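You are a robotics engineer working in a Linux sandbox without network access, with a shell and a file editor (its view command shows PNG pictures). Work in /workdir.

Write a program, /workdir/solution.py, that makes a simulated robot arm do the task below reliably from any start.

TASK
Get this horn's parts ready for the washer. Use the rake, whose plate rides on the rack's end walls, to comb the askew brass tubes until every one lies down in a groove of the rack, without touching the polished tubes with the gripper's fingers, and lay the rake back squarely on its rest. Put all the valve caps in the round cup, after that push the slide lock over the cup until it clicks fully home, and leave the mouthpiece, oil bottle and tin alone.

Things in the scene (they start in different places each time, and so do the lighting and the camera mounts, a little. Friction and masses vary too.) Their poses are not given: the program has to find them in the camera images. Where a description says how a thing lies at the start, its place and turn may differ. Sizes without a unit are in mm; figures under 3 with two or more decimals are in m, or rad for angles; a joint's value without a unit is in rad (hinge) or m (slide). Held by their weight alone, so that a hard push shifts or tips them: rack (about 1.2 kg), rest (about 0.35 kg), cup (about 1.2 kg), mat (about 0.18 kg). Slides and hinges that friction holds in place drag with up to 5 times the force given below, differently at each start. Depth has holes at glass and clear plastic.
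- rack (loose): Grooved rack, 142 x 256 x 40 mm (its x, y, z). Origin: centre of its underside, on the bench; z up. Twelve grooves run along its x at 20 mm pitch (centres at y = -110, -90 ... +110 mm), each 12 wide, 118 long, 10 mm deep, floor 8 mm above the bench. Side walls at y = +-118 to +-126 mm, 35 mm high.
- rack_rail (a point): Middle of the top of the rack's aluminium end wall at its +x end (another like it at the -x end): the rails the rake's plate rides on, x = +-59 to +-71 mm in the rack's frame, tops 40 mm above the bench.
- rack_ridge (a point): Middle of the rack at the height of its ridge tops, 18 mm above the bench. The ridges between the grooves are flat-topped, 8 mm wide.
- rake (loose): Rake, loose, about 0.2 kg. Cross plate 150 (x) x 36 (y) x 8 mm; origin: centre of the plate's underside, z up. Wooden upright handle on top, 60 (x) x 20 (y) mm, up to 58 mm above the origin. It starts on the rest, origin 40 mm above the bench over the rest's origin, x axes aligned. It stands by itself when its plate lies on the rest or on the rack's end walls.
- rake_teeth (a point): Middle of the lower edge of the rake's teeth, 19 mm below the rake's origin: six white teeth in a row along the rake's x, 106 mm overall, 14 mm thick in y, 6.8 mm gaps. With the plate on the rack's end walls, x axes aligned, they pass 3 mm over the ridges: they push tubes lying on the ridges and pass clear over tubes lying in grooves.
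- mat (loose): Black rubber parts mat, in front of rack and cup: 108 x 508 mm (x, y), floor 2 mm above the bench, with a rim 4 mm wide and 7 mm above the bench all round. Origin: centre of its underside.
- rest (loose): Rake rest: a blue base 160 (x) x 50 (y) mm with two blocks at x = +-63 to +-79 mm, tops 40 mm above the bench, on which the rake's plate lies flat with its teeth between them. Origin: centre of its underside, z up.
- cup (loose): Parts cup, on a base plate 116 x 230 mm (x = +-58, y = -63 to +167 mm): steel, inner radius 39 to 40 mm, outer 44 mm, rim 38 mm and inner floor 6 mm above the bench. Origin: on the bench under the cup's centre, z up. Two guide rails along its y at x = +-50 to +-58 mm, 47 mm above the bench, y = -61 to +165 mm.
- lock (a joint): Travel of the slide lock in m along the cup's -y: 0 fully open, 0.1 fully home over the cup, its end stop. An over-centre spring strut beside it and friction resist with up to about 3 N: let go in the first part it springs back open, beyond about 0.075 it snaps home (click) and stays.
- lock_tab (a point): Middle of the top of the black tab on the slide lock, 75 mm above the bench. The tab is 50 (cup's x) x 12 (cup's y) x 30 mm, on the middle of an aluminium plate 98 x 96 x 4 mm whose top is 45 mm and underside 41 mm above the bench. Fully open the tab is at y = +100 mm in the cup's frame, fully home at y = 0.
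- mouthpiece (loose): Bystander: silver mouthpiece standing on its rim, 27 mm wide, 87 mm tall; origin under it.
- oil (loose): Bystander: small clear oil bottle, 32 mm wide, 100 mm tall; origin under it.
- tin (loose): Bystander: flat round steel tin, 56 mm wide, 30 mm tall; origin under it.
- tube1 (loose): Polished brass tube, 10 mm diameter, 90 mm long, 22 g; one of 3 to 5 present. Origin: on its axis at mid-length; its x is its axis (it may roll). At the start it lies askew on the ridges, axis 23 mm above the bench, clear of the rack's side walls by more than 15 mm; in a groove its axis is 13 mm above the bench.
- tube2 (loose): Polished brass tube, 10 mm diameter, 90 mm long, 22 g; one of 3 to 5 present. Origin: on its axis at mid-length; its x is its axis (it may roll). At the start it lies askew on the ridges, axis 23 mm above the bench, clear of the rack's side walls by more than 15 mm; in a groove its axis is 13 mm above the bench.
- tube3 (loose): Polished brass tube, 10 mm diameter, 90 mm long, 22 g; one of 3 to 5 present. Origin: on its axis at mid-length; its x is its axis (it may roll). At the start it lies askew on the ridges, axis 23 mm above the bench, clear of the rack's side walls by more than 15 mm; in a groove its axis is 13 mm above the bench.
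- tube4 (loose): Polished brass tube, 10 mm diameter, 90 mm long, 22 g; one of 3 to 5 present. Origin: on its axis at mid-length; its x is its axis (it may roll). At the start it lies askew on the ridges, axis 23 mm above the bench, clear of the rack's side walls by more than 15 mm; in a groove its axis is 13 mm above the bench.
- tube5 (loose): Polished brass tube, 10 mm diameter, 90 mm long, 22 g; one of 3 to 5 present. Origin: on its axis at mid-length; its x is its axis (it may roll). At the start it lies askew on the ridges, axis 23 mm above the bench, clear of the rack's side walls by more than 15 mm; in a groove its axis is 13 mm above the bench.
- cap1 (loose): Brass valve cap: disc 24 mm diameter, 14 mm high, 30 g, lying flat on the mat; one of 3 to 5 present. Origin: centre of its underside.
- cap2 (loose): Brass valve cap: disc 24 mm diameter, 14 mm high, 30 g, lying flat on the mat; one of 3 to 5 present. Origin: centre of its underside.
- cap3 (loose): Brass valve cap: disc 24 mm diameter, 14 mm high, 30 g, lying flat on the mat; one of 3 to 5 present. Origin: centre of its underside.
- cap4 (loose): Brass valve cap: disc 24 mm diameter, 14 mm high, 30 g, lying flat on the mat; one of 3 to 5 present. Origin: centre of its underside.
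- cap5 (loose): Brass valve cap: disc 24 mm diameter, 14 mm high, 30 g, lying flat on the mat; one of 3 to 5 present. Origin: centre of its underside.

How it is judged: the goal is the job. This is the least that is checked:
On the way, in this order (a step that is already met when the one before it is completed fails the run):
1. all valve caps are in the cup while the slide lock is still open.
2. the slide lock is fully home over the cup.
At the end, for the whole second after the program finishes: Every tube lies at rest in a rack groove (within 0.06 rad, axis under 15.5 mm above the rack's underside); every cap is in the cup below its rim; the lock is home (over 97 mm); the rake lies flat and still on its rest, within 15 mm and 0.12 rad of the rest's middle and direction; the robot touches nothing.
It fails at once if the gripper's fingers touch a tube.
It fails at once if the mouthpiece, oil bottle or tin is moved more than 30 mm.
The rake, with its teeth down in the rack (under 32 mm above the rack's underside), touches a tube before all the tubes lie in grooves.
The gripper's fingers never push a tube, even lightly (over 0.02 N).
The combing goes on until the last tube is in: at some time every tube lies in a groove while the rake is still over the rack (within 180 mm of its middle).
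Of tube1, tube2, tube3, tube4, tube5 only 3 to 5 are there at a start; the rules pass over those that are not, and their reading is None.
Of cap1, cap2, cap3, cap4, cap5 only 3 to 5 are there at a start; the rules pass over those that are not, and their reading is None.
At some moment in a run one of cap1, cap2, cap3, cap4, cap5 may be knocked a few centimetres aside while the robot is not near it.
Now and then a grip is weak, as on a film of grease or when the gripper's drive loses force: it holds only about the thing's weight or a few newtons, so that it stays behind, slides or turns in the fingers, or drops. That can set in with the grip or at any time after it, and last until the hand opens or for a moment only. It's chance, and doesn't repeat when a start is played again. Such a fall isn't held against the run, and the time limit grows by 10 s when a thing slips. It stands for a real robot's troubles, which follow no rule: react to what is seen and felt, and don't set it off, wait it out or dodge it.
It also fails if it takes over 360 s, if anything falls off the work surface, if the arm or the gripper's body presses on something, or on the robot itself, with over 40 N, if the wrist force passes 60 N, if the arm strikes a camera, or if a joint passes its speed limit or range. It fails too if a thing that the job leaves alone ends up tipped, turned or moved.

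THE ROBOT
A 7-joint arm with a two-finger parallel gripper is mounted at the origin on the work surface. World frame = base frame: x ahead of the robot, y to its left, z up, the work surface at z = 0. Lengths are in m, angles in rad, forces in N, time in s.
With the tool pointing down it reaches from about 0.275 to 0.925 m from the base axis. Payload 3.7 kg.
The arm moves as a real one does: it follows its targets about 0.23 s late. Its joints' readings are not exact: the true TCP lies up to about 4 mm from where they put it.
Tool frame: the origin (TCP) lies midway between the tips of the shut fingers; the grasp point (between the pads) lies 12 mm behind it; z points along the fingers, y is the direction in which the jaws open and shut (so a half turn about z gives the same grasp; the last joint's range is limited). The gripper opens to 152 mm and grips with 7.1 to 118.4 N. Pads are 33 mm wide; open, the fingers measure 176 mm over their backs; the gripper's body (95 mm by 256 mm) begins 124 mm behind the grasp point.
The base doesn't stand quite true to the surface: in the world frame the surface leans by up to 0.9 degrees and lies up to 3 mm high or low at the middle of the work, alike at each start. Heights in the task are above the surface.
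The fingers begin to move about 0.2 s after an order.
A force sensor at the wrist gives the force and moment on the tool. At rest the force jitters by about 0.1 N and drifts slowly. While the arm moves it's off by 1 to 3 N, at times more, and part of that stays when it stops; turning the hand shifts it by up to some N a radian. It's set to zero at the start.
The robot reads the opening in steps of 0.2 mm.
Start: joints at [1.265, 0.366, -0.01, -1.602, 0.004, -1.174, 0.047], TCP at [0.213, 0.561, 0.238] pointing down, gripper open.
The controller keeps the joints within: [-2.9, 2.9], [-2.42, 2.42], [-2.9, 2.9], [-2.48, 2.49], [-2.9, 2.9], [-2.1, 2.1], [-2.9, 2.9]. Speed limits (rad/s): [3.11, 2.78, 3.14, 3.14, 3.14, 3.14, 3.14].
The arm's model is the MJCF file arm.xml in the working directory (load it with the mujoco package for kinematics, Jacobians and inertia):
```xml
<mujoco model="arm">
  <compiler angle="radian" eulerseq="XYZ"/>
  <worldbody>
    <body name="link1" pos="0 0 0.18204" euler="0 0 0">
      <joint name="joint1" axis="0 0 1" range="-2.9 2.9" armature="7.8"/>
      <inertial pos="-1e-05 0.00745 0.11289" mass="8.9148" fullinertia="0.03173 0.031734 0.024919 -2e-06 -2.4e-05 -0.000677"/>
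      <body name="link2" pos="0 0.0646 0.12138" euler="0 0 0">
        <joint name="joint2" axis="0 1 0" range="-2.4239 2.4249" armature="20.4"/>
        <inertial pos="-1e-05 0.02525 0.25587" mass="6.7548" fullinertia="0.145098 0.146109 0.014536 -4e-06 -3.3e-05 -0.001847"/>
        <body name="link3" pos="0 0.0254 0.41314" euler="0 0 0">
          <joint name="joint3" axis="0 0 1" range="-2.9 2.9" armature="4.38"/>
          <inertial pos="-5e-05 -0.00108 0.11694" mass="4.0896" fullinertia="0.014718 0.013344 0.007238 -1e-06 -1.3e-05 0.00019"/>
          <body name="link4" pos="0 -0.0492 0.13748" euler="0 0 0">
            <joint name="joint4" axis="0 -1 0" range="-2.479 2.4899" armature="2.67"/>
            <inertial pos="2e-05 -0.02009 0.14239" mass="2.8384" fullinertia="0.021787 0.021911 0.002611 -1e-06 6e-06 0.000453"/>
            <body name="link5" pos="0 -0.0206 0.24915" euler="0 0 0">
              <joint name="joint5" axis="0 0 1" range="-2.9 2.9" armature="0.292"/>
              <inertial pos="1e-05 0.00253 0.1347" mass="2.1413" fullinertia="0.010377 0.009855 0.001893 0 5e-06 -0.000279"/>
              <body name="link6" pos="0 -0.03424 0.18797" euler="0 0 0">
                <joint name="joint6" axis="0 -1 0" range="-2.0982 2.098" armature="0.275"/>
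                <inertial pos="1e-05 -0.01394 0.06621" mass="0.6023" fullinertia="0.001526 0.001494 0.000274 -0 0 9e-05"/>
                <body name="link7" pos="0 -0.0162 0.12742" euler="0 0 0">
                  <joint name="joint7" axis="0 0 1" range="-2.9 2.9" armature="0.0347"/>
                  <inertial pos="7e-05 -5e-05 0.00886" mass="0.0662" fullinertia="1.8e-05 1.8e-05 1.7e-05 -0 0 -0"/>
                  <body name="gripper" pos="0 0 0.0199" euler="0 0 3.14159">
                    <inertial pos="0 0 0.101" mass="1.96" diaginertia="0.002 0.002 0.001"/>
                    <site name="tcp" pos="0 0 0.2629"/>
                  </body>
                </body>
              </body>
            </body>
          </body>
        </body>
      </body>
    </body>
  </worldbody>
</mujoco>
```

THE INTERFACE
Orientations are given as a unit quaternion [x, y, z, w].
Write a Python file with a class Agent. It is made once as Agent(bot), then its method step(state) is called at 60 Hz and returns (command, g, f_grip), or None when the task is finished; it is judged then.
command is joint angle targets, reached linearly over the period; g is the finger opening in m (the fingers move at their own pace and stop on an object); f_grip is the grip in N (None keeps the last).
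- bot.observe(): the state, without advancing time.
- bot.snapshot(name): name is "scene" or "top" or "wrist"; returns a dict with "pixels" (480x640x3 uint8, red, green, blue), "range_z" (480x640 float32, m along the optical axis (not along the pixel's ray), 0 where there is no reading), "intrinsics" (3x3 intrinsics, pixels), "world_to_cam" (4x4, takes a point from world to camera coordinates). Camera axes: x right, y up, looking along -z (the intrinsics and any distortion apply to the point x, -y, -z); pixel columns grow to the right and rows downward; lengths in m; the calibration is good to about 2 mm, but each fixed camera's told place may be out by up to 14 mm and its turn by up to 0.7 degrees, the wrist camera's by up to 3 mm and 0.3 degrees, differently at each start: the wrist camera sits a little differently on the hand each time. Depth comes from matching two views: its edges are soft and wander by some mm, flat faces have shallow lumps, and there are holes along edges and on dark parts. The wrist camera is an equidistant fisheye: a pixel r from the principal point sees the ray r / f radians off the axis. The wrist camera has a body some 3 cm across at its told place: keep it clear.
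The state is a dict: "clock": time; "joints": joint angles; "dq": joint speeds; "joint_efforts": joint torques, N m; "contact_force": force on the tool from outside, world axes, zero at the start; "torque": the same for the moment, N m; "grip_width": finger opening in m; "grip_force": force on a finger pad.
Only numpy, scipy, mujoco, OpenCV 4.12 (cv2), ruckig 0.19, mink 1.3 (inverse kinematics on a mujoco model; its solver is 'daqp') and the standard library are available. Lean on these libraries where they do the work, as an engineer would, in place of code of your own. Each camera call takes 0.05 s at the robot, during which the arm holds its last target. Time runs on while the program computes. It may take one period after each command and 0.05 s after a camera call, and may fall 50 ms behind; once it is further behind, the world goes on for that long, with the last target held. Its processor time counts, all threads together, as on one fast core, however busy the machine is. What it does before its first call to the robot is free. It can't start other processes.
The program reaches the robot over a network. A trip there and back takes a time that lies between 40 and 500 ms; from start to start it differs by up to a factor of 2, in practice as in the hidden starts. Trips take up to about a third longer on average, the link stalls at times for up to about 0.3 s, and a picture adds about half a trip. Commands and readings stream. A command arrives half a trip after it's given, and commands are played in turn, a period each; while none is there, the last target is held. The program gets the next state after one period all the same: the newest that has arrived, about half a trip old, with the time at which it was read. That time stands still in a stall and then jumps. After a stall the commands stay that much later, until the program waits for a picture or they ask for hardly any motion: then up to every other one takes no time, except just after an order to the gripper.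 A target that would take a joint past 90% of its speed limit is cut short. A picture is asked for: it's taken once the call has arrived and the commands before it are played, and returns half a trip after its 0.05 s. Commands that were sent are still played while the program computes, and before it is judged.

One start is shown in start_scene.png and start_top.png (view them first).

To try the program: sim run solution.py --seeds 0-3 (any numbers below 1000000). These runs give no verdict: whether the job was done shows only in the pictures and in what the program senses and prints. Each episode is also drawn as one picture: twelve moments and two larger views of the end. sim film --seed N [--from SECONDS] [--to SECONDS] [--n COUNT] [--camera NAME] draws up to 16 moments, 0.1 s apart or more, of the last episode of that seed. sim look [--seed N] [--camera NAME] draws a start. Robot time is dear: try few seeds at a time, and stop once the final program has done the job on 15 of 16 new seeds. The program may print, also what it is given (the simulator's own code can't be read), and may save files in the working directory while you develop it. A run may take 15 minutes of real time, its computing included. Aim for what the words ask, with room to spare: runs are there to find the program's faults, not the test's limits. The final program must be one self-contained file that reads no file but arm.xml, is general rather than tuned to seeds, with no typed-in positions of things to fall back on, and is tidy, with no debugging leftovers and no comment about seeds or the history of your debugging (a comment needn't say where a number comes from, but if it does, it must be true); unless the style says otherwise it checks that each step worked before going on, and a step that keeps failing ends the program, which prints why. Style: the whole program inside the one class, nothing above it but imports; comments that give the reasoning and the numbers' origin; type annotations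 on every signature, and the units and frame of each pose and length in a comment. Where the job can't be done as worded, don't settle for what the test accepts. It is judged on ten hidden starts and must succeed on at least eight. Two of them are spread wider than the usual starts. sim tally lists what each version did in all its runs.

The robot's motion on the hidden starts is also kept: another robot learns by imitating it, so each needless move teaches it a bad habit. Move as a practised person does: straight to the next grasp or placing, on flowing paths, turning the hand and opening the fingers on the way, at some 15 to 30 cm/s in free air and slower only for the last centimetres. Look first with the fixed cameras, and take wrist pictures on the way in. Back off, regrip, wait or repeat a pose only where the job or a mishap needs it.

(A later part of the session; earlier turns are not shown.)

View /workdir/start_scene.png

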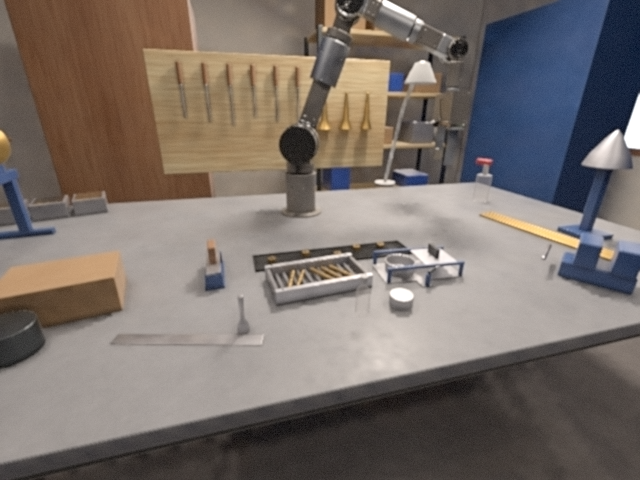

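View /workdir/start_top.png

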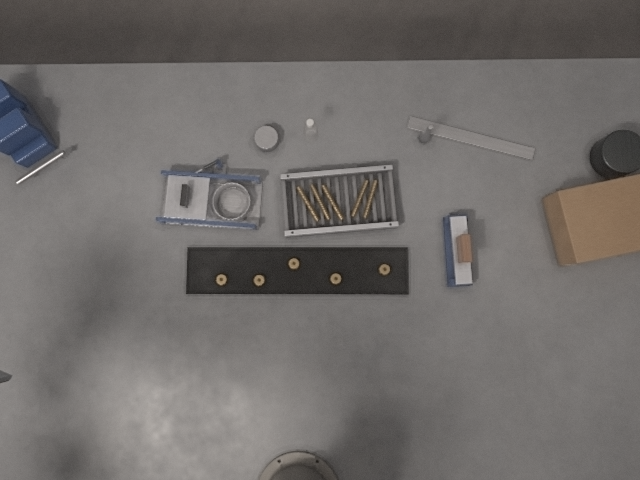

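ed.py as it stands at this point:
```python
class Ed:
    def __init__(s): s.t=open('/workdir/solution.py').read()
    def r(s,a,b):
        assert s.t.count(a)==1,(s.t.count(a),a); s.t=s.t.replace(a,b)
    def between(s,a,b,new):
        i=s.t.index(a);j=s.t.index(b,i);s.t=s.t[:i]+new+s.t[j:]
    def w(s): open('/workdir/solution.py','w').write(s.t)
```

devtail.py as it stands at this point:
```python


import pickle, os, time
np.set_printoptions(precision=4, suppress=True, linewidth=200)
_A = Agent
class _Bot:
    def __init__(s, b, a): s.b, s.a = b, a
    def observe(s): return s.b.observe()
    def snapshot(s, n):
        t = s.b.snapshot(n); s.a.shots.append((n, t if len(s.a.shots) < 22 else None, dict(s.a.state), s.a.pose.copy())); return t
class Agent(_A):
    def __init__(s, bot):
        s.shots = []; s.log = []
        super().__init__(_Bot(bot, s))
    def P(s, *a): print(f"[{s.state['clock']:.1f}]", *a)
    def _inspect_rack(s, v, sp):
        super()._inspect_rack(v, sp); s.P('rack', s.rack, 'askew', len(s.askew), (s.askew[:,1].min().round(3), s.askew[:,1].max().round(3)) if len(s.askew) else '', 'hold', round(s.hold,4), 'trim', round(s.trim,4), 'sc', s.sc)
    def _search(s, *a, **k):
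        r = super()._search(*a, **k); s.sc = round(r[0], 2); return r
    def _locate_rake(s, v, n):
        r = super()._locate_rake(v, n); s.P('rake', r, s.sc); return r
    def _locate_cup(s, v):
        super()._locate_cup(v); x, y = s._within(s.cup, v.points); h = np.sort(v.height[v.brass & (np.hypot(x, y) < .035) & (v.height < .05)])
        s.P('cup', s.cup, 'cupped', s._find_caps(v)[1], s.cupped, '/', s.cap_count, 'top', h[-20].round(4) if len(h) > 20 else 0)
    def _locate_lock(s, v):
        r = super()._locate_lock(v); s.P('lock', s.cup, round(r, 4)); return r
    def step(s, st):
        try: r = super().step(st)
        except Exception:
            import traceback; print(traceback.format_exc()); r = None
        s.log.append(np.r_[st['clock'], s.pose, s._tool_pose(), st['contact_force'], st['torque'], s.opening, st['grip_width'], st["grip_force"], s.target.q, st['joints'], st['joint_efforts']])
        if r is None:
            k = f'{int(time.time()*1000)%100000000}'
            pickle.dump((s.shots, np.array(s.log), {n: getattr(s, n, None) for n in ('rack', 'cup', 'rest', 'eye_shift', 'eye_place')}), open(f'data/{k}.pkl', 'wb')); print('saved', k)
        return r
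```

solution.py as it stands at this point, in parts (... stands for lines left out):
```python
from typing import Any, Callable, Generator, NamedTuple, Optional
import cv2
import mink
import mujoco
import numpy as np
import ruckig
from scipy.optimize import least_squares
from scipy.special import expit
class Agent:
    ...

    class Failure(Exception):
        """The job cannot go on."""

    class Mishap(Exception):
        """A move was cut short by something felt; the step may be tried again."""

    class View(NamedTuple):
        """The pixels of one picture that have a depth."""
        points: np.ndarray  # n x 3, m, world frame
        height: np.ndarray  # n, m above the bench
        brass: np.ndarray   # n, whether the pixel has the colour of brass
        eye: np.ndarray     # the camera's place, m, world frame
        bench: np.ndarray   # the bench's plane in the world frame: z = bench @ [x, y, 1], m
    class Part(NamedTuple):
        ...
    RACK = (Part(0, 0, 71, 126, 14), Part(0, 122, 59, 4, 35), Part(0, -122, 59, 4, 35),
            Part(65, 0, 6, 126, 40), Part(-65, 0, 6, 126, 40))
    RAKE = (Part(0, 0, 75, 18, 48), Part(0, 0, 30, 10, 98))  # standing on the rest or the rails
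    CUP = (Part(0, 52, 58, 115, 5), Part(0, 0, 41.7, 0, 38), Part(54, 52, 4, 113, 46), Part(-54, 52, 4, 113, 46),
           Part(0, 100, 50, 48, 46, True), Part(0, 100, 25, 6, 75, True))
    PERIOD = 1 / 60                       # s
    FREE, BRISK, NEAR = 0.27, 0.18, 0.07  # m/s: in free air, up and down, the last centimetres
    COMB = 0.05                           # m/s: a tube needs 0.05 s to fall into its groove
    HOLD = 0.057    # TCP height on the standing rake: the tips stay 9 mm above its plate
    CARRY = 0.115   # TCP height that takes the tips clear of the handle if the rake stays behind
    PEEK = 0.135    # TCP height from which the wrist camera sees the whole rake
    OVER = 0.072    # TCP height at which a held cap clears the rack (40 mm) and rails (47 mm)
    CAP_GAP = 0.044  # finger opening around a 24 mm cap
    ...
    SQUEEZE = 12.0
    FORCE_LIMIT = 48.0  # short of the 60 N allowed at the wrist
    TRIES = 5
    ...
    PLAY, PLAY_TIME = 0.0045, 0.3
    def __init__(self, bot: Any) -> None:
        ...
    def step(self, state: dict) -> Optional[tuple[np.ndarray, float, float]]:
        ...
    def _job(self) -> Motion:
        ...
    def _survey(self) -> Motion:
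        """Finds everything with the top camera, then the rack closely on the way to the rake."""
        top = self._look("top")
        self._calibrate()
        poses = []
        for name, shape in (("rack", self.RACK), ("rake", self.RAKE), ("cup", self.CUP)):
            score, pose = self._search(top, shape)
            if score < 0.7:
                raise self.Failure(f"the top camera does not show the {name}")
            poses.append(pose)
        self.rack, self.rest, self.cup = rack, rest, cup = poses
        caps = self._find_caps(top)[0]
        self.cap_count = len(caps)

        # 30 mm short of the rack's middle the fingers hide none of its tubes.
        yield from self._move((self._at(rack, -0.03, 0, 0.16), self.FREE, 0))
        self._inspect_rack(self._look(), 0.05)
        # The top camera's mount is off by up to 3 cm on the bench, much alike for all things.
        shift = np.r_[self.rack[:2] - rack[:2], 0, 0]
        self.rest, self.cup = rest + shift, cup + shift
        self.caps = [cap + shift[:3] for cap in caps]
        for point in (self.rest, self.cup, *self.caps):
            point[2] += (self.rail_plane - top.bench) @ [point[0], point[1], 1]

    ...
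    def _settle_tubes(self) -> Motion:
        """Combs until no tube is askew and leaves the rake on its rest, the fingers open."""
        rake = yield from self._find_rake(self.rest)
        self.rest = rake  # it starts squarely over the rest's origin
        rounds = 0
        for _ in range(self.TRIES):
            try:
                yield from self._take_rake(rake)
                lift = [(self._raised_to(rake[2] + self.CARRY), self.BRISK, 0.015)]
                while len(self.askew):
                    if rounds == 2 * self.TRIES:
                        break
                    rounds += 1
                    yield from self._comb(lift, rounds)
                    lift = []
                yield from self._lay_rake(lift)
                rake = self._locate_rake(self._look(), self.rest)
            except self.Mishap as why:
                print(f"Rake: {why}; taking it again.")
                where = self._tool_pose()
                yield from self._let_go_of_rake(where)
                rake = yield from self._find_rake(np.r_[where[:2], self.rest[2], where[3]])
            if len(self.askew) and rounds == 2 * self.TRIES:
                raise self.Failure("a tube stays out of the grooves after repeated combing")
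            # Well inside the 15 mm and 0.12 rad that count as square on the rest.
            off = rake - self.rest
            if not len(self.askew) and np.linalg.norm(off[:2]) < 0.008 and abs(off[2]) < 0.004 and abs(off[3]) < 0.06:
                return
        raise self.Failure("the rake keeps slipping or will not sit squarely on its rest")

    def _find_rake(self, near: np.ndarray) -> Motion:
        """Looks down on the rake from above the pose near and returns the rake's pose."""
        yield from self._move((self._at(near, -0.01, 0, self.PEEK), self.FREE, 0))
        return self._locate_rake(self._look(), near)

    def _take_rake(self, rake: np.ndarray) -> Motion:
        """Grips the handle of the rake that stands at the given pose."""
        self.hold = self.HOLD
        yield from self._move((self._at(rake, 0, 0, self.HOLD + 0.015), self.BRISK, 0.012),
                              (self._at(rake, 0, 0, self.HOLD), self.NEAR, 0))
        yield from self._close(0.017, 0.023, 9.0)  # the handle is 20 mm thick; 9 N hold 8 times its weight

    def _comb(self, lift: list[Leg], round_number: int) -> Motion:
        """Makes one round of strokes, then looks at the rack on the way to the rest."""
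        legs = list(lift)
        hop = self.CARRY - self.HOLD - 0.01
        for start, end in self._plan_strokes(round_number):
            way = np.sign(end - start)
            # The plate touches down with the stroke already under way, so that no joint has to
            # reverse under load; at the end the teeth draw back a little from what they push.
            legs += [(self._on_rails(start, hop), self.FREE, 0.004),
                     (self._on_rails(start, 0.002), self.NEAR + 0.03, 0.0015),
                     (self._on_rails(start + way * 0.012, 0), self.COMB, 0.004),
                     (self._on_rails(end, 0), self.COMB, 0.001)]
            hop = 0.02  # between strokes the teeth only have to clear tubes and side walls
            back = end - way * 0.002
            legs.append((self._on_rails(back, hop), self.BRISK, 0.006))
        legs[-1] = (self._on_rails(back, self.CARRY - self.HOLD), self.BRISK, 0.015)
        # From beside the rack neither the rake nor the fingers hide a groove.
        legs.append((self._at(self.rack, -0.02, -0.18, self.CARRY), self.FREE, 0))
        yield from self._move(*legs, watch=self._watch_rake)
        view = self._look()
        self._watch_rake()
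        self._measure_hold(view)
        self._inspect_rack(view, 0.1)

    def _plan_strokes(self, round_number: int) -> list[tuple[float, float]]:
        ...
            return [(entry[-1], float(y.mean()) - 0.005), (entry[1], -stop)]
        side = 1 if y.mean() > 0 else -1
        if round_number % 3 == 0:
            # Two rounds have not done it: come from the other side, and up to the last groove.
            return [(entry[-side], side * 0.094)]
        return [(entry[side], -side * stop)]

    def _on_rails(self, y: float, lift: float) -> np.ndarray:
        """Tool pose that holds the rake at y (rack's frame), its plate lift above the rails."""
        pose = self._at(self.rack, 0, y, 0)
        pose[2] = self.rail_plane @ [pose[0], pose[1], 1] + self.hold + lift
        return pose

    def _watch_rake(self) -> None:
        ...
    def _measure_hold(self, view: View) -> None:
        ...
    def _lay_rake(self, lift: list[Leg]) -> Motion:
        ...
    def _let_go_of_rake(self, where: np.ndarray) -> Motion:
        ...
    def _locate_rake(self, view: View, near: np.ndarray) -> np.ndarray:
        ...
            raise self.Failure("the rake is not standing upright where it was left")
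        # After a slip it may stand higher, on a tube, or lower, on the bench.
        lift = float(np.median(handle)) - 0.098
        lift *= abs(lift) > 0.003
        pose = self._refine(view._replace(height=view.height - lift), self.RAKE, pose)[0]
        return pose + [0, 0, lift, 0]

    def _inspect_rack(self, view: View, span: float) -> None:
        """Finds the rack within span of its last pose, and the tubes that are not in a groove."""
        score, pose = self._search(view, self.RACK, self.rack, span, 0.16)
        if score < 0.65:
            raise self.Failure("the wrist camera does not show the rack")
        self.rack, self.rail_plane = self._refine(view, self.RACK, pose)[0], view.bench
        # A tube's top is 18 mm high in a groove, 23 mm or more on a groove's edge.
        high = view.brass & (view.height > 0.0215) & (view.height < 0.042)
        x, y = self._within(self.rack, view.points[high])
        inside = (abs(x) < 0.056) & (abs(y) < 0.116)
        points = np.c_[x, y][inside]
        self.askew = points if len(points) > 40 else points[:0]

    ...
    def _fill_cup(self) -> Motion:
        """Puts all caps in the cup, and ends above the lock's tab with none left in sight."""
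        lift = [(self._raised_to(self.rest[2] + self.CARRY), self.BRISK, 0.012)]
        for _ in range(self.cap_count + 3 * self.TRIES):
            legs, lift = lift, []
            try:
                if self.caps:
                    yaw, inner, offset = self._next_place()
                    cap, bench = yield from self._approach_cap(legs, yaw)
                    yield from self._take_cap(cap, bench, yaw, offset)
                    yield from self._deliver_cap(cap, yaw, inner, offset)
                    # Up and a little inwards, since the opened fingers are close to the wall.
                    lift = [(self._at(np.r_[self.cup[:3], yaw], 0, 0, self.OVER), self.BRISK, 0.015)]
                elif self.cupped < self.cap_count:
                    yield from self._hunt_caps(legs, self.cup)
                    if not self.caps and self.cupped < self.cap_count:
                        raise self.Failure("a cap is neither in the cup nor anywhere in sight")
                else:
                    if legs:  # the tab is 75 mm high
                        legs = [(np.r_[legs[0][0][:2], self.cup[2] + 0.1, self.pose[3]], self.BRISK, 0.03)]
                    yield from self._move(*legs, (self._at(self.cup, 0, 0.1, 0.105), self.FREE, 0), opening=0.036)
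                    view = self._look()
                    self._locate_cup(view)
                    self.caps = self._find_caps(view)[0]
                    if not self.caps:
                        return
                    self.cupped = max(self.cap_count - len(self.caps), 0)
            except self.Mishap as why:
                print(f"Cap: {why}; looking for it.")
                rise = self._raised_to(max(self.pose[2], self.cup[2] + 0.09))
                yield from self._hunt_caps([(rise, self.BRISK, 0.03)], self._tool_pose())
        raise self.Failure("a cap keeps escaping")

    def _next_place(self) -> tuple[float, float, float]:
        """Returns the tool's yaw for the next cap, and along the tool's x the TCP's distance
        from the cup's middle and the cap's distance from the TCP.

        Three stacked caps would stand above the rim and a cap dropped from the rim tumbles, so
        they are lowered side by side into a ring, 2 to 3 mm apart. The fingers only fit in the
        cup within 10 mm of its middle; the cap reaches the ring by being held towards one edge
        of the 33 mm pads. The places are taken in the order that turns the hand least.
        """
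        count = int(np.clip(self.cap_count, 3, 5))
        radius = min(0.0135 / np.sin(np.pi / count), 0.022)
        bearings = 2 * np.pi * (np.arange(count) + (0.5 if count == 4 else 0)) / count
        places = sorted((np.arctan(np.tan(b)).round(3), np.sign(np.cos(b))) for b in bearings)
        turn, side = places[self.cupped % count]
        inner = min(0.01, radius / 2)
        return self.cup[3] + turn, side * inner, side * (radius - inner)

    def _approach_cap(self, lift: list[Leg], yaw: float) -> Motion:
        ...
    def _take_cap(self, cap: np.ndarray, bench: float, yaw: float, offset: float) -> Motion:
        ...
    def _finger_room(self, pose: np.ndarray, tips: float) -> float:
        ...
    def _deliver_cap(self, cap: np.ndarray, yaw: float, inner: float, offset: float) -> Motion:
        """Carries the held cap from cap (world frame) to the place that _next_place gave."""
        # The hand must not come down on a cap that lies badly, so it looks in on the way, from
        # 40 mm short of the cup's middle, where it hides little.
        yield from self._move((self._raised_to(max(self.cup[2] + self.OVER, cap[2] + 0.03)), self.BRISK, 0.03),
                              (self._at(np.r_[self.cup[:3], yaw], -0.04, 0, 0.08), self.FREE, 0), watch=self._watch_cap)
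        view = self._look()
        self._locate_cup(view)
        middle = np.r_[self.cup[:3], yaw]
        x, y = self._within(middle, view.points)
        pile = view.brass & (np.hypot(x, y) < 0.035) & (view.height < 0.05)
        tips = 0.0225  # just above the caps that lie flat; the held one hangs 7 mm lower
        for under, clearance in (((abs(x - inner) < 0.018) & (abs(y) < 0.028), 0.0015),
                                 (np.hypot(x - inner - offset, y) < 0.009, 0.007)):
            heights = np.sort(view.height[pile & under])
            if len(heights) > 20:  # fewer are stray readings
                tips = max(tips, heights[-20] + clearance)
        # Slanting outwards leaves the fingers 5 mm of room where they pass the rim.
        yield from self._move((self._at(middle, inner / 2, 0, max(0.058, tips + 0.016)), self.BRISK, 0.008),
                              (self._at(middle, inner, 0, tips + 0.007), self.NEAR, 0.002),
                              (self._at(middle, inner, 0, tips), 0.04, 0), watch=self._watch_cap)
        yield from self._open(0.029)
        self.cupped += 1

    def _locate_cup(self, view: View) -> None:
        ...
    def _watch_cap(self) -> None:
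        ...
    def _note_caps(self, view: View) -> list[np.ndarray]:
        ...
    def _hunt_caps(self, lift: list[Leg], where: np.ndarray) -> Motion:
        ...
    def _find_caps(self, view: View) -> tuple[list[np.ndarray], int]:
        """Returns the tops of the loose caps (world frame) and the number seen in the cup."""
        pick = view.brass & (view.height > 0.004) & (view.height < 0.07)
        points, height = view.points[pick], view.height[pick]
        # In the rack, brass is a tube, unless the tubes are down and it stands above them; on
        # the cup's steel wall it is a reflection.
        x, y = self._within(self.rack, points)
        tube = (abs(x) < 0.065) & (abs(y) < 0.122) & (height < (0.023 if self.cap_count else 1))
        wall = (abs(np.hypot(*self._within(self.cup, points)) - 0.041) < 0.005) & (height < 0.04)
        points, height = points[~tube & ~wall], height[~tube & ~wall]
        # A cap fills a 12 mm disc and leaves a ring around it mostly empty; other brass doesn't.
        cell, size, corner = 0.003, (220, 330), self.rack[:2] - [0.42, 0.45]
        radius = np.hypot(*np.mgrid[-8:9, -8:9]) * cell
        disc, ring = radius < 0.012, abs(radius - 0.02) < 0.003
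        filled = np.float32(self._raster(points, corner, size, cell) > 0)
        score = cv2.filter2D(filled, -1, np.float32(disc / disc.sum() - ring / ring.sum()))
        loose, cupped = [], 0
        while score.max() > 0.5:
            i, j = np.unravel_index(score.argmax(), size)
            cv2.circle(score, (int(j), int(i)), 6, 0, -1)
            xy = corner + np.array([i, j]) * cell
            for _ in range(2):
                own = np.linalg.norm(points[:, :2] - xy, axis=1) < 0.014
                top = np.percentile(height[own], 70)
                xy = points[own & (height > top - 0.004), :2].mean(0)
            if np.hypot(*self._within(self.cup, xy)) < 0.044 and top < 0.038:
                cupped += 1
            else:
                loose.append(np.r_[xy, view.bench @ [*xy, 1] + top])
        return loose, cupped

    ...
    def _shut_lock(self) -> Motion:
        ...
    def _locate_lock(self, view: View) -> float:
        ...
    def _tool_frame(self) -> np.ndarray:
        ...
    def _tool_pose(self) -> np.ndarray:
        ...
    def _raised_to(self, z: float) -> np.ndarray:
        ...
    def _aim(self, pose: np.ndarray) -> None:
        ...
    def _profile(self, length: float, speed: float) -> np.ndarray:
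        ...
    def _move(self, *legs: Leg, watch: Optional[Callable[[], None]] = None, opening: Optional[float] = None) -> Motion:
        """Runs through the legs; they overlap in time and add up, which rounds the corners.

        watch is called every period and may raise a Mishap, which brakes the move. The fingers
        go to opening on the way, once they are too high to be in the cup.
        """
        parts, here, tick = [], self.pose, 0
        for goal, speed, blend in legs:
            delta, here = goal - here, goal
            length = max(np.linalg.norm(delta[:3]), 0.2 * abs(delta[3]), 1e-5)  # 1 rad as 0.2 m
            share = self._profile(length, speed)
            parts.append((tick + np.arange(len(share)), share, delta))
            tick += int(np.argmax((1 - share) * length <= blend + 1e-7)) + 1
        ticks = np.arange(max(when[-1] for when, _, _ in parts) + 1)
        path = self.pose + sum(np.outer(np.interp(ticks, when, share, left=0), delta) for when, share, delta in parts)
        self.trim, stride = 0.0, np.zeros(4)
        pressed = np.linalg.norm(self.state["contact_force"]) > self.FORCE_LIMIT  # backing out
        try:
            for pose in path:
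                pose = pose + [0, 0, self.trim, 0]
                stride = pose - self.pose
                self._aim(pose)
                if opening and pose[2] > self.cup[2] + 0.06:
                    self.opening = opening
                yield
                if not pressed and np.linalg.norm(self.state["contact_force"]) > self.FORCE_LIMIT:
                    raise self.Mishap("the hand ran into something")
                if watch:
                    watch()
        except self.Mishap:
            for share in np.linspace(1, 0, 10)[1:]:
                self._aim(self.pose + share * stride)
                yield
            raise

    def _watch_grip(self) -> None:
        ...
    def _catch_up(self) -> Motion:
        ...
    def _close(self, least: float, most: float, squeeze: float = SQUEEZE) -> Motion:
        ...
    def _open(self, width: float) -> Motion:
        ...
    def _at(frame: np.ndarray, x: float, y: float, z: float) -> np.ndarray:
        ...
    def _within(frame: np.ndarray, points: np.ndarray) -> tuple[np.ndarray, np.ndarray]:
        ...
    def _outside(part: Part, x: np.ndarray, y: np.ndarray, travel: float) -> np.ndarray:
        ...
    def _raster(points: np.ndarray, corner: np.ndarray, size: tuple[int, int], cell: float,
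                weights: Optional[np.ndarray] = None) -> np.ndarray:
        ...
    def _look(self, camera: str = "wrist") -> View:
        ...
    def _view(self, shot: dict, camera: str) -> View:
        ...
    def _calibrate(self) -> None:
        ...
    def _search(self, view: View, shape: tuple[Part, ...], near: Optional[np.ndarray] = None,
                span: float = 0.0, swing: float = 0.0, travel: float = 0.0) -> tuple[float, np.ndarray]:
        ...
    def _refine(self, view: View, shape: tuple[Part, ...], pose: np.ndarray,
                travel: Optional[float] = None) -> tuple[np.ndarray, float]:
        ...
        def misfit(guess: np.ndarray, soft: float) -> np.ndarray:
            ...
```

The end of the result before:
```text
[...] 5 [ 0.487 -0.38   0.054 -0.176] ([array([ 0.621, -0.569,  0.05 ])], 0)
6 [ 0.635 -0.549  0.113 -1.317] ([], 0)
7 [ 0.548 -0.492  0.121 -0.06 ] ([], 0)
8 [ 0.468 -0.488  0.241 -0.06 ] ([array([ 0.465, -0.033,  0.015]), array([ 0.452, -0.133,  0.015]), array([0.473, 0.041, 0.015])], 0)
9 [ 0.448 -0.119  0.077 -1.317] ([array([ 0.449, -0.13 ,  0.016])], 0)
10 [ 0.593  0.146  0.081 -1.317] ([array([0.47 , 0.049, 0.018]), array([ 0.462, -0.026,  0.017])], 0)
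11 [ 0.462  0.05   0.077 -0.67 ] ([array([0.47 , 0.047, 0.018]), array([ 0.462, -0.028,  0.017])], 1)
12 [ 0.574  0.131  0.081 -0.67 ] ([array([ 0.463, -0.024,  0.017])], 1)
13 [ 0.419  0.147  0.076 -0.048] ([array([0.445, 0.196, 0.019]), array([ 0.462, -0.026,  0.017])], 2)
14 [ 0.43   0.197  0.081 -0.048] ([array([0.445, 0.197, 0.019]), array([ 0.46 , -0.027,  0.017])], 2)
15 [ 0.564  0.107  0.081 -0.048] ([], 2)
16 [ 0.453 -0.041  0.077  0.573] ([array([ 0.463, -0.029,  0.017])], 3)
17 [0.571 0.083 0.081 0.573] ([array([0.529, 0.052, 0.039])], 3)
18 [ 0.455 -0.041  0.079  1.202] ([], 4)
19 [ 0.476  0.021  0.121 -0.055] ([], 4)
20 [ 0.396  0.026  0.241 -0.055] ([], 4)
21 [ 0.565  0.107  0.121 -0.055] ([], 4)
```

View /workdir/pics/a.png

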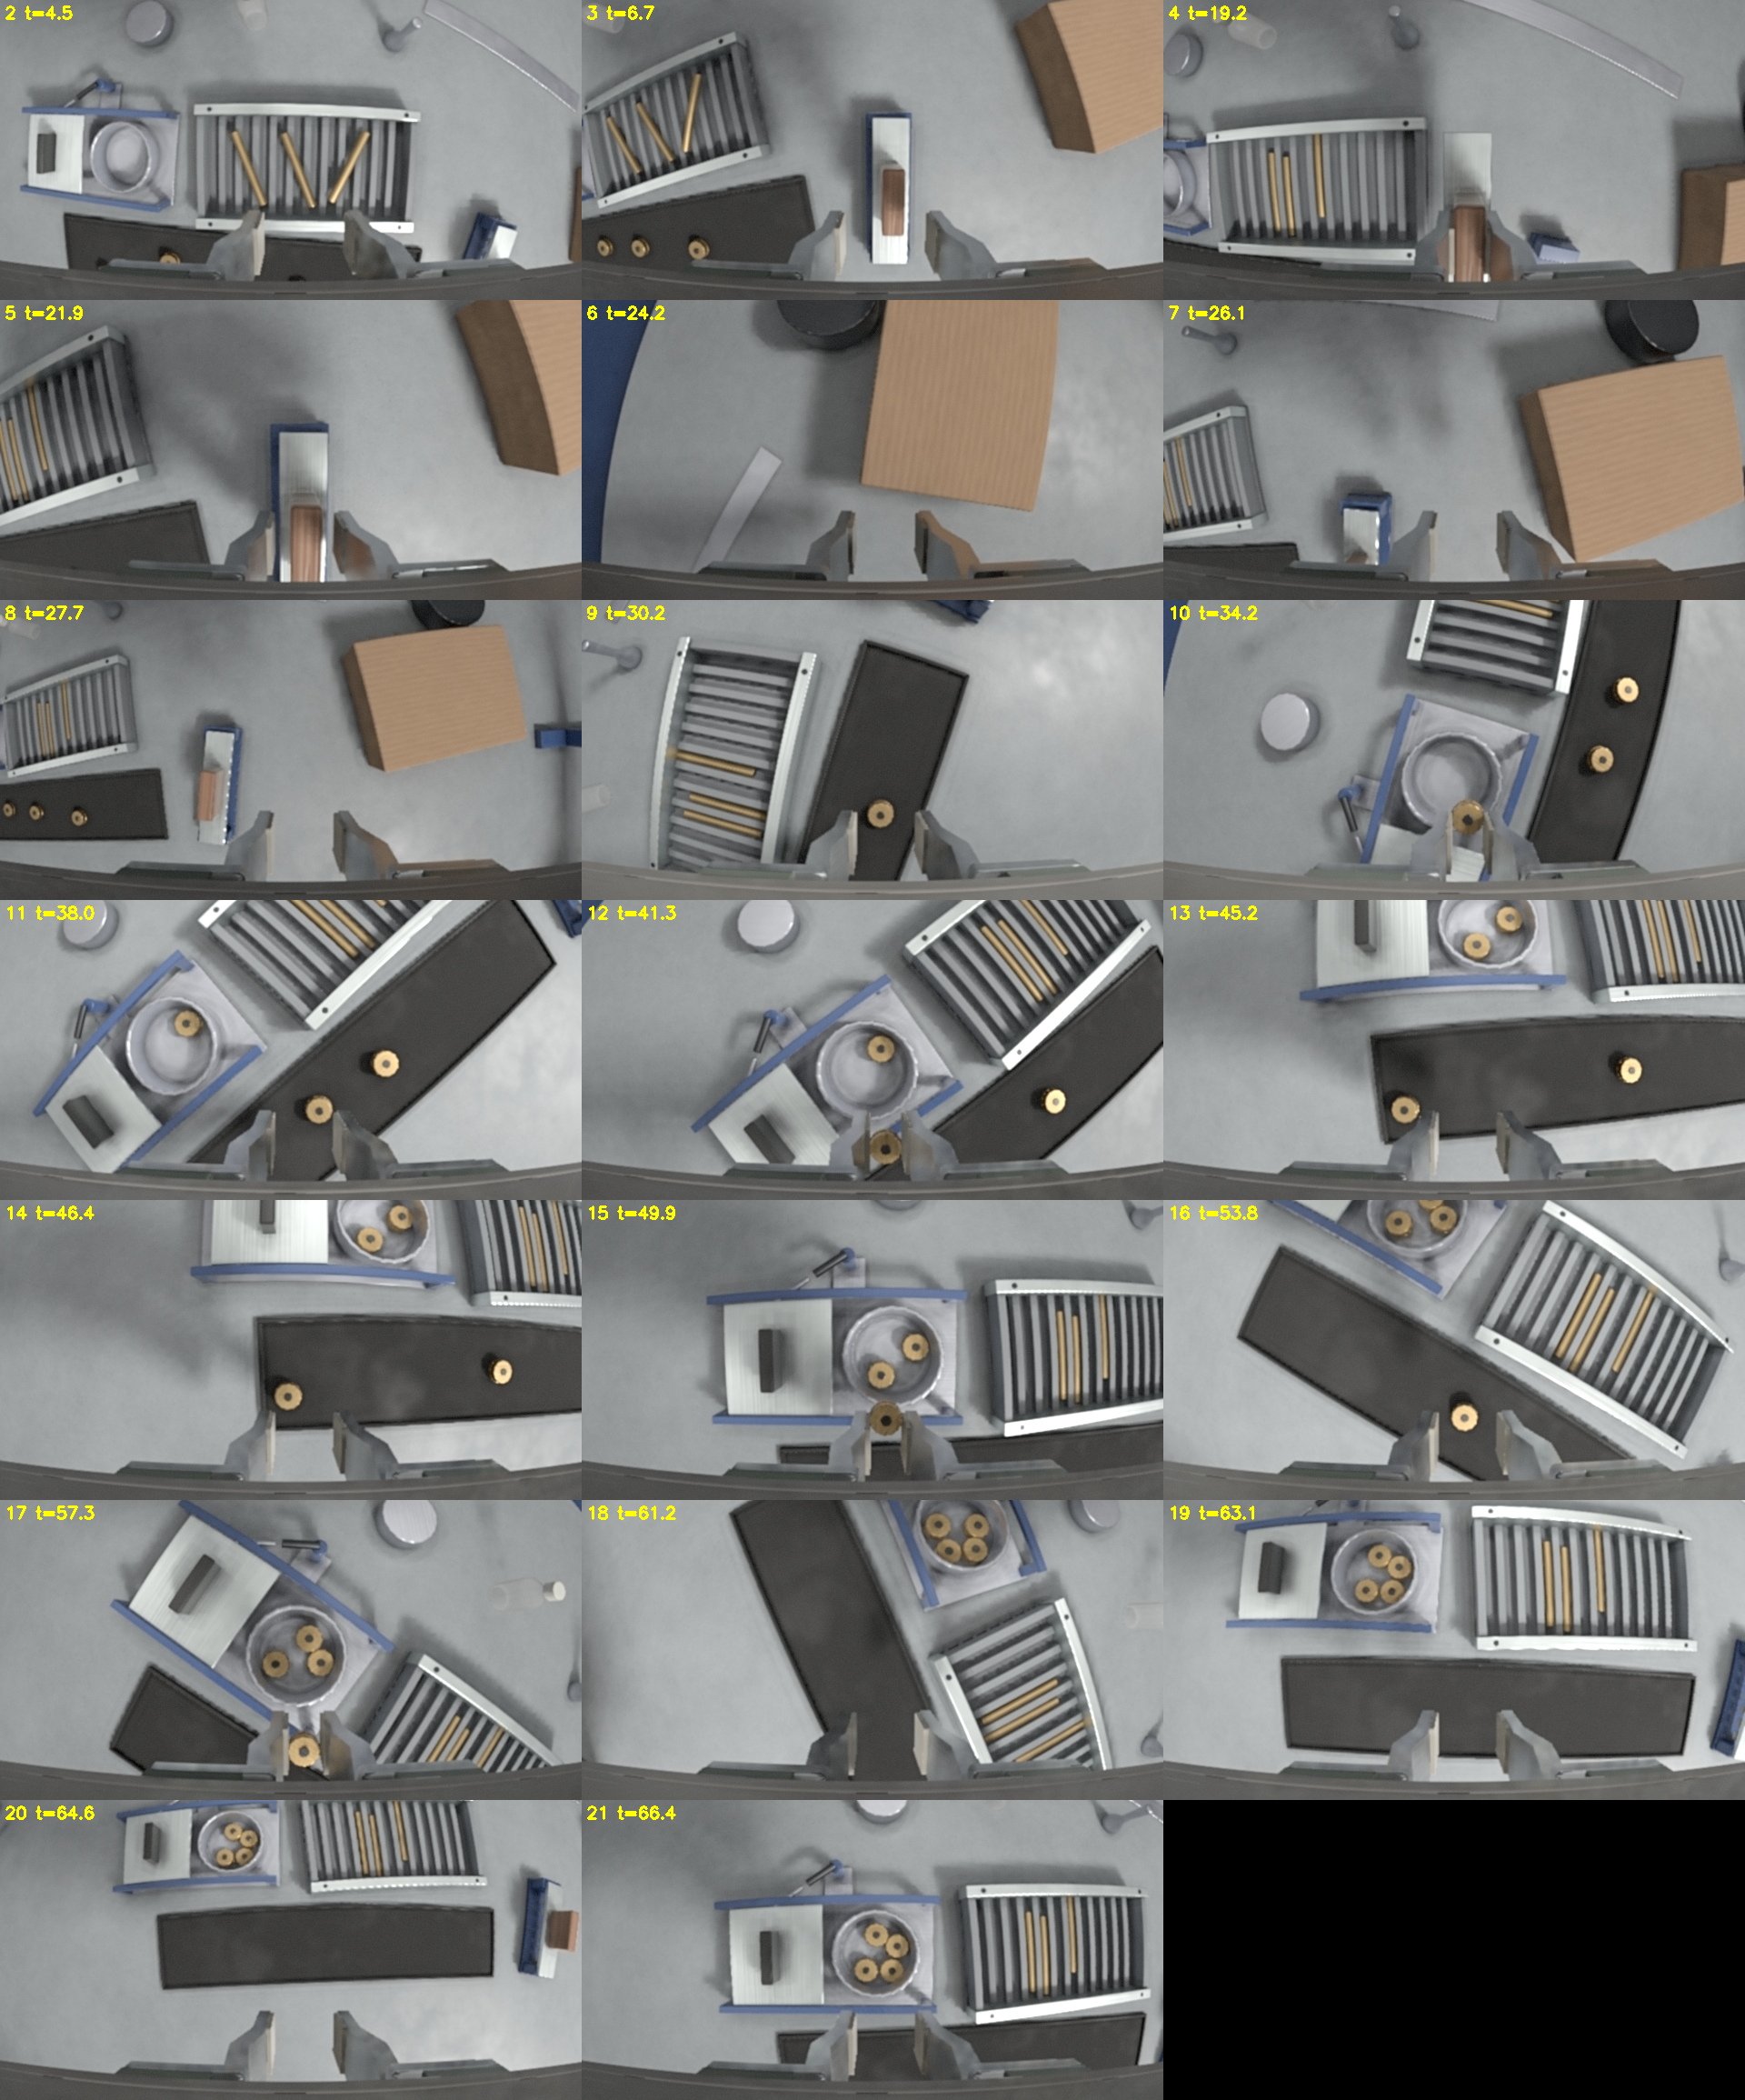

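```bash
cd /workdir; python - <<'E'
from ed import Ed
e=Ed()
e.r('''    class View(NamedTuple):''','''    class Bump(Mishap):
        """The hand, or what it holds, ran into something."""

    class View(NamedTuple):''')
e.r('raise self.Mishap("the hand ran into something")','raise self.Bump("the hand ran into something")')
e.r("""        caps = self._find_caps(top)[0]
""","""        # At the start they all lie flat on the mat, their tops 16 mm high.
        caps = [cap for cap in self._find_caps(top)[0] if cap[2] - top.bench @ [cap[0], cap[1], 1] < 0.024]
        if not caps:
            raise self.Failure("the top camera shows no caps")
""")
e.r("""        self._inspect_rack(self._look(), 0.05)
""","""        view = self._look()
        self._locate_rack(view, 0.05)
        self._find_askew(view)
        if not len(self.askew):
            raise self.Failure("the wrist camera shows no tubes on the rack")
""")
e.between("        rounds = 0\n","            # Well inside the 15 mm",'''        rounds, combed = 0, False
        for _ in range(self.TRIES):
            try:
                yield from self._take_rake(rake)
                lift = [(self._raised_to(self.rest[2] + self.CARRY), self.BRISK, 0.015)]
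                while not combed and rounds < 2 * self.TRIES:
                    yield from self._comb(lift, rounds)
                    rounds, combed, lift = rounds + 1, not len(self.askew), []
                yield from self._lay_rake(lift)
                rake = self._locate_rake(self._look(), self.rest)
                if not combed:
                    yield from self._move((self._raised_to(self.rest[2] + self.PEEK), self.BRISK, 0))
                    raise self.Failure("a tube stays out of the grooves after repeated combing")
            except self.Mishap as why:
                print(f"Rake: {why}; taking it again.")
                where = self._tool_pose()
                yield from self._let_go_of_rake(where)
                rake, view = yield from self._find_rake(np.r_[where[:2], self.rest[2], where[3]])
                if np.hypot(*self._within(self.rack, rake)) < 0.12:
                    self._find_askew(view)  # what is combed already need not be combed again
''')
e.r("if not len(self.askew) and np.linalg.norm(off","if combed and np.linalg.norm(off")
e.r("rake = yield from self._find_rake(self.rest)\n","rake, _ = yield from self._find_rake(self.rest)\n")
e.r('''and returns the rake's pose."""''','''; returns its pose and the view."""''')
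e.r('near ; returns','near; returns')
e.r("""        return self._locate_rake(self._look(), near)
""","""        view = self._look()
        return self._locate_rake(view, near), view
""")
e.between("    def _comb(","    def _on_rails",'''    def _comb(self, lift: list[Leg], rounds_done: int) -> Motion:
        """Makes one round of strokes, then looks at the rack on the way to the rest."""
        legs, hop = list(lift), self.CARRY - self.HOLD - 0.01
        strokes = self._plan_strokes(rounds_done)
        for number, (start, end) in enumerate(strokes, 1):
            way = np.sign(end - start)
            # The plate touches down with the stroke already under way, so that no joint has to
            # reverse under load.
            legs += [(self._on_rails(start, hop), self.FREE, 0.004),
                     (self._on_rails(start, 0.002), 0.1, 0.0015),
                     (self._on_rails(start + way * 0.012, 0), self.COMB, 0.004),
                     (self._on_rails(end, 0), self.COMB, 0.001)]
            # Between strokes the teeth only have to clear tubes and side walls. They draw back
            # a little as they rise, so as not to lift a tube that they were pushing.
            hop = 0.02 if number < len(strokes) else self.CARRY - self.HOLD
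            legs.append((self._on_rails(end - way * 0.002, hop), self.BRISK, hop / 4))
        # From beside the rack neither the rake nor the fingers hide a groove.
        beside = (self._at(self.rack, -0.02, -0.18, self.CARRY), self.FREE, 0)
        try:
            yield from self._move(*legs, beside, watch=self._watch_rake)
        except self.Bump as why:
            print(f"Rake: {why}; lifting it out.")
            yield from self._move((np.r_[self._tool_pose()[:2], beside[0][2:]], self.BRISK, 0.015), beside)
        view = self._look()
        self._watch_rake()
        self._measure_hold(view)
        self._locate_rack(view, 0.1)
        self._find_askew(view)

    def _plan_strokes(self, rounds_done: int) -> list[tuple[float, float]]:
        """Returns the start and end of each stroke as the rake's y in the rack's frame.

        A tube pushed up to a side wall over a taken groove is lost, as the teeth no longer fit
        behind it. So the tubes are combed towards the middle from both ends.
        """
        y = self.askew[:, 1]
        if not len(y):
            return []
        reach = {side: float(np.percentile(side * y, 99.7)) for side in (-1, 1)}
        # The teeth (+-7 mm) go down midway between tube and wall (118 mm), 3 mm or more off
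        # the wall, and no farther from the tube than is needed.
        entry = {side: side * min(r + 0.016, (r + 0.118) / 2, 0.108) for side, r in reach.items()}
        stop = 0.075  # the teeth still fit behind a tube that they have pushed this far
        side = 1 if y.mean() > 0 else -1
        if reach[side] > 0.105 or (rounds_done % 3 == 2 and reach[-side] < 0.1):
            # No room behind it, or two rounds have not done it: on to the last groove.
            return [(entry[-side], side * 0.096)]
        if reach[1] + reach[-1] > 0.08:  # more than one tube's worth
            return [(entry[-1], float(y.mean()) - 0.005), (entry[1], -stop)]
        return [(entry[side], -side * stop)]

''')
e.r('''    def _inspect_rack(self, view: View, span: float) -> None:
        """Finds the rack within span of its last pose, and the tubes that are not in a groove."""''','''    def _locate_rack(self, view: View, span: float) -> None:
        """Finds the rack within span of its last pose."""''')
e.r("""        # A tube's top is 18 mm""",'''
    def _find_askew(self, view: View) -> None:
        """Finds the points on tubes that are not in a groove."""
        # A tube's top is 18 mm''')
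e.r("points if len(points) > 40 else points[:0]","points if len(points) > 40 else points[:0]  # a tube makes hundreds")
e.r("""        lift = [(self._raised_to(self.rest[2] + self.CARRY), self.BRISK, 0.012)]
        for _ in range(self.cap""","""        lift = [(self._raised_to(self.rest[2] + 0.125), self.BRISK, 0.015)]  # well over the handle
        for _ in range(self.cap""")
e.r("0.0135 / np.sin","0.0145 / np.sin");e.r("2 to 3 mm apart","2 to 5 mm apart")
e.r("-0.04, 0, 0.08), self.FREE","-0.04, 0, 0.088), self.FREE")
e.r("(view.height > 0.004) & (view.height < 0.07)","(view.height > 0.004) & (view.height < 0.11)")
e.r("ring / ring.sum()))","ring / ring.sum()), borderType=cv2.BORDER_CONSTANT)")
e.r("""            if np.hypot(*self._within(self.cup, xy)) < 0.044""","""            if np.percentile(height[own], 97) > 0.065:
                continue  # wood and cardboard have much the same colour, but stand higher
            if np.hypot(*self._within(self.cup, xy)) < 0.044""")
e.w()
s=open('devtail.py').read()
s=s.replace("def _inspect_rack(s, v, sp):\n        super()._inspect_rack(v, sp);","def _find_askew(s, v):\n        super()._find_askew(v);").replace("(s.askew[:,1].min().round(3), s.askew[:,1].max().round(3))","np.percentile(s.askew[:,1],[0,100]).round(3)")
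open('devtail.py','w').write(s)
E
cat > off3.py <<'E'
import pickle,numpy as np,glob,cv2
np.set_printoptions(precision=2,suppress=True,linewidth=200)
from solution import Agent
of=cv2.filter2D;SC=[]
def f2(*a,**k):
    r=of(*a,**k);SC.append(r.copy());return r
cv2.filter2D=f2
def peaks(s):
    o=[]
    while s.max()>.25 and len(o)<9:
        i,j=np.unravel_index(s.argmax(),s.shape);o.append(s.max());cv2.circle(s,(int(j),int(i)),6,0,-1)
    return np.array(o)
for f in sorted(glob.glob('data/1[67]*.pkl')):
    try: shots,L,X=pickle.load(open(f,'rb'))
    except Exception: continue
    if X['rest'][0]==0: continue
    a=Agent(None);a.eye_shift=X['eye_shift'];top=a._view(shots[0][1],'top');a.rack=a._search(top,a.RACK)[1];a.cup=a._search(top,a.CUP)[1]
    c=a._find_caps(top)[0];print(f,len(c),peaks(SC[-1]),np.array([x[2]-top.bench@[x[0],x[1],1] for x in c])*1e3)
    a.rack,a.cup,a.cap_count=X['rack'],X['cup'],5;tg=[];raw=[]
    for n,s,st,p in shots[2:]:
        if s is None: continue
        v=a._view(s,'wrist')
        if abs(p[2]-.115)<.004 and st['grip_force']>3:
            h=v.brass&(v.height>.0215)&(v.height<.042);x,y=a._within(a.rack,v.points[h]);raw.append(((abs(x)<.056)&(abs(y)<.116)).sum())
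        if .074<p[2]<.083 and st['grip_force']<1 and st['grip_width']>.04:
            lo,_=a._find_caps(v)
            if lo:
                q=min(lo,key=lambda c:np.linalg.norm(c[:2]-p[:2]));i,j=np.rint((q[:2]-a.rack[:2]+[.42,.45])/.003).astype(int)
                k=(np.linalg.norm(v.points[:,:2]-q[:2],axis=1)<.01);tg.append((round(float(SC[-1][i-1:i+2,j-1:j+2].max()),2),round(float(v.brass[k].mean()),2),len(lo)))
    hsv=cv2.cvtColor(shots[3][1]['pixels'],cv2.COLOR_RGB2HSV)
    print('    raw askew',raw,tg,'bench hsv',np.median(hsv[20:100,250:400].reshape(-1,3),0))
E
python off3.py
```

```text
data/16070114.pkl 3 [0.99 0.96 0.96] [15.15 17.14 16.39]
    raw askew [] [(0.98, 0.91, 1), (1.0, 0.94, 1)] bench hsv [ 60.   3. 158.]
data/16072484.pkl 3 [1.   0.91 0.9 ] [16.4  13.83 14.46]
    raw askew [np.int64(0)] [(0.98, 0.8, 2), (0.94, 0.86, 2), (0.76, 0.79, 1)] bench hsv [173.   6. 160.]
data/16091975.pkl 3 [1.   0.99 0.93] [16.36 15.77 15.15]
    raw askew [np.int64(0)] [(0.86, 0.46, 3), (1.0, 0.95, 2), (1.0, 0.77, 1)] bench hsv [ 20.   5. 165.]
data/16315780.pkl 3 [1.   1.   0.93] [17.21 16.14 14.02]
    raw askew [np.int64(0)] [(0.98, 0.58, 3), (0.96, 0.92, 2), (0.94, 0.74, 2), (0.98, 0.53, 1)] bench hsv [120.   2. 137.]
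data/16339800.pkl 5 [1.   1.   0.98 0.96 0.93] [14.7  14.36 14.21 15.19 14.75]
    raw askew [np.int64(0)] [(0.98, 0.91, 4), (1.0, 0.95, 4), (1.0, 0.92, 3), (1.0, 0.47, 1), (0.97, 0.57, 1)] bench hsv [ 90.   4. 139.]
data/16480137.pkl 4 [1.   0.98 0.88 0.85] [15.58 15.03 13.67 15.95]
    raw askew [np.int64(0)] [(1.0, 0.96, 2), (1.0, 0.97, 2), (0.99, 0.97, 2), (1.0, 0.6, 1)] bench hsv [ 10.   5. 157.]
data/16494514.pkl 5 [1.   1.   0.98 0.96 0.93] [14.7  14.36 14.21 15.19 14.75]
    raw askew [np.int64(0)] [(0.98, 0.9, 4), (1.0, 0.94, 4), (1.0, 0.91, 3), (0.98, 0.49, 1), (1.0, 0.91, 1), (0.98, 0.75, 1)] bench hsv [ 90.   4. 139.]
data/16795916.pkl 4 [1.   0.98 0.88 0.85] [15.58 15.03 13.67 15.95]
    raw askew [np.int64(0)] [(1.0, 0.96, 1), (0.99, 0.88, 3), (1.0, 0.36, 3), (0.99, 0.97, 1), (1.0, 0.96, 1)] bench hsv [ 10.   5. 157.]
data/16956065.pkl 5 [1.   1.   0.98 0.96 0.93] [14.7  14.36 14.21 15.19 14.75]
    raw askew [np.int64(0)] [(0.98, 0.92, 1), (0.99, 0.94, 4), (1.0, 0.9, 3), (0.98, 0.92, 1), (1.0, 0.94, 1)] bench hsv [ 90.   4. 138.]
data/17027237.pkl 4 [1.   1.   0.98 0.96 0.72 0.38] [16.56 14.57 15.36 12.28]
    raw askew [np.int64(0)] [(1.0, 0.94, 1), (1.0, 0.94, 4), (1.0, 0.94, 1), (1.0, 0.94, 1)] bench hsv [120.   2. 149.]
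data/17030555.pkl 4 [0.96 0.93 0.91 0.89 0.46 0.44] [14.85 15.26 16.05 14.84]
    raw askew [np.int64(0)] [(0.88, 0.93, 1), (0.85, 0.8, 2), (1.0, 0.93, 3), (1.0, 0.95, 1), (0.98, 0.92, 1)] bench hsv [ 30.   7. 146.]
data/17045422.pkl 4 [1.   0.98 0.96 0.93 0.62 0.31] [13.99 13.65 16.19 13.32]
    raw askew [np.int64(0)] [(1.0, 0.97, 1), (0.99, 0.47, 2), (0.99, 0.94, 2), (1.0, 0.93, 2), (0.98, 0.91, 1)] bench hsv [ 90.   6. 156.]
```

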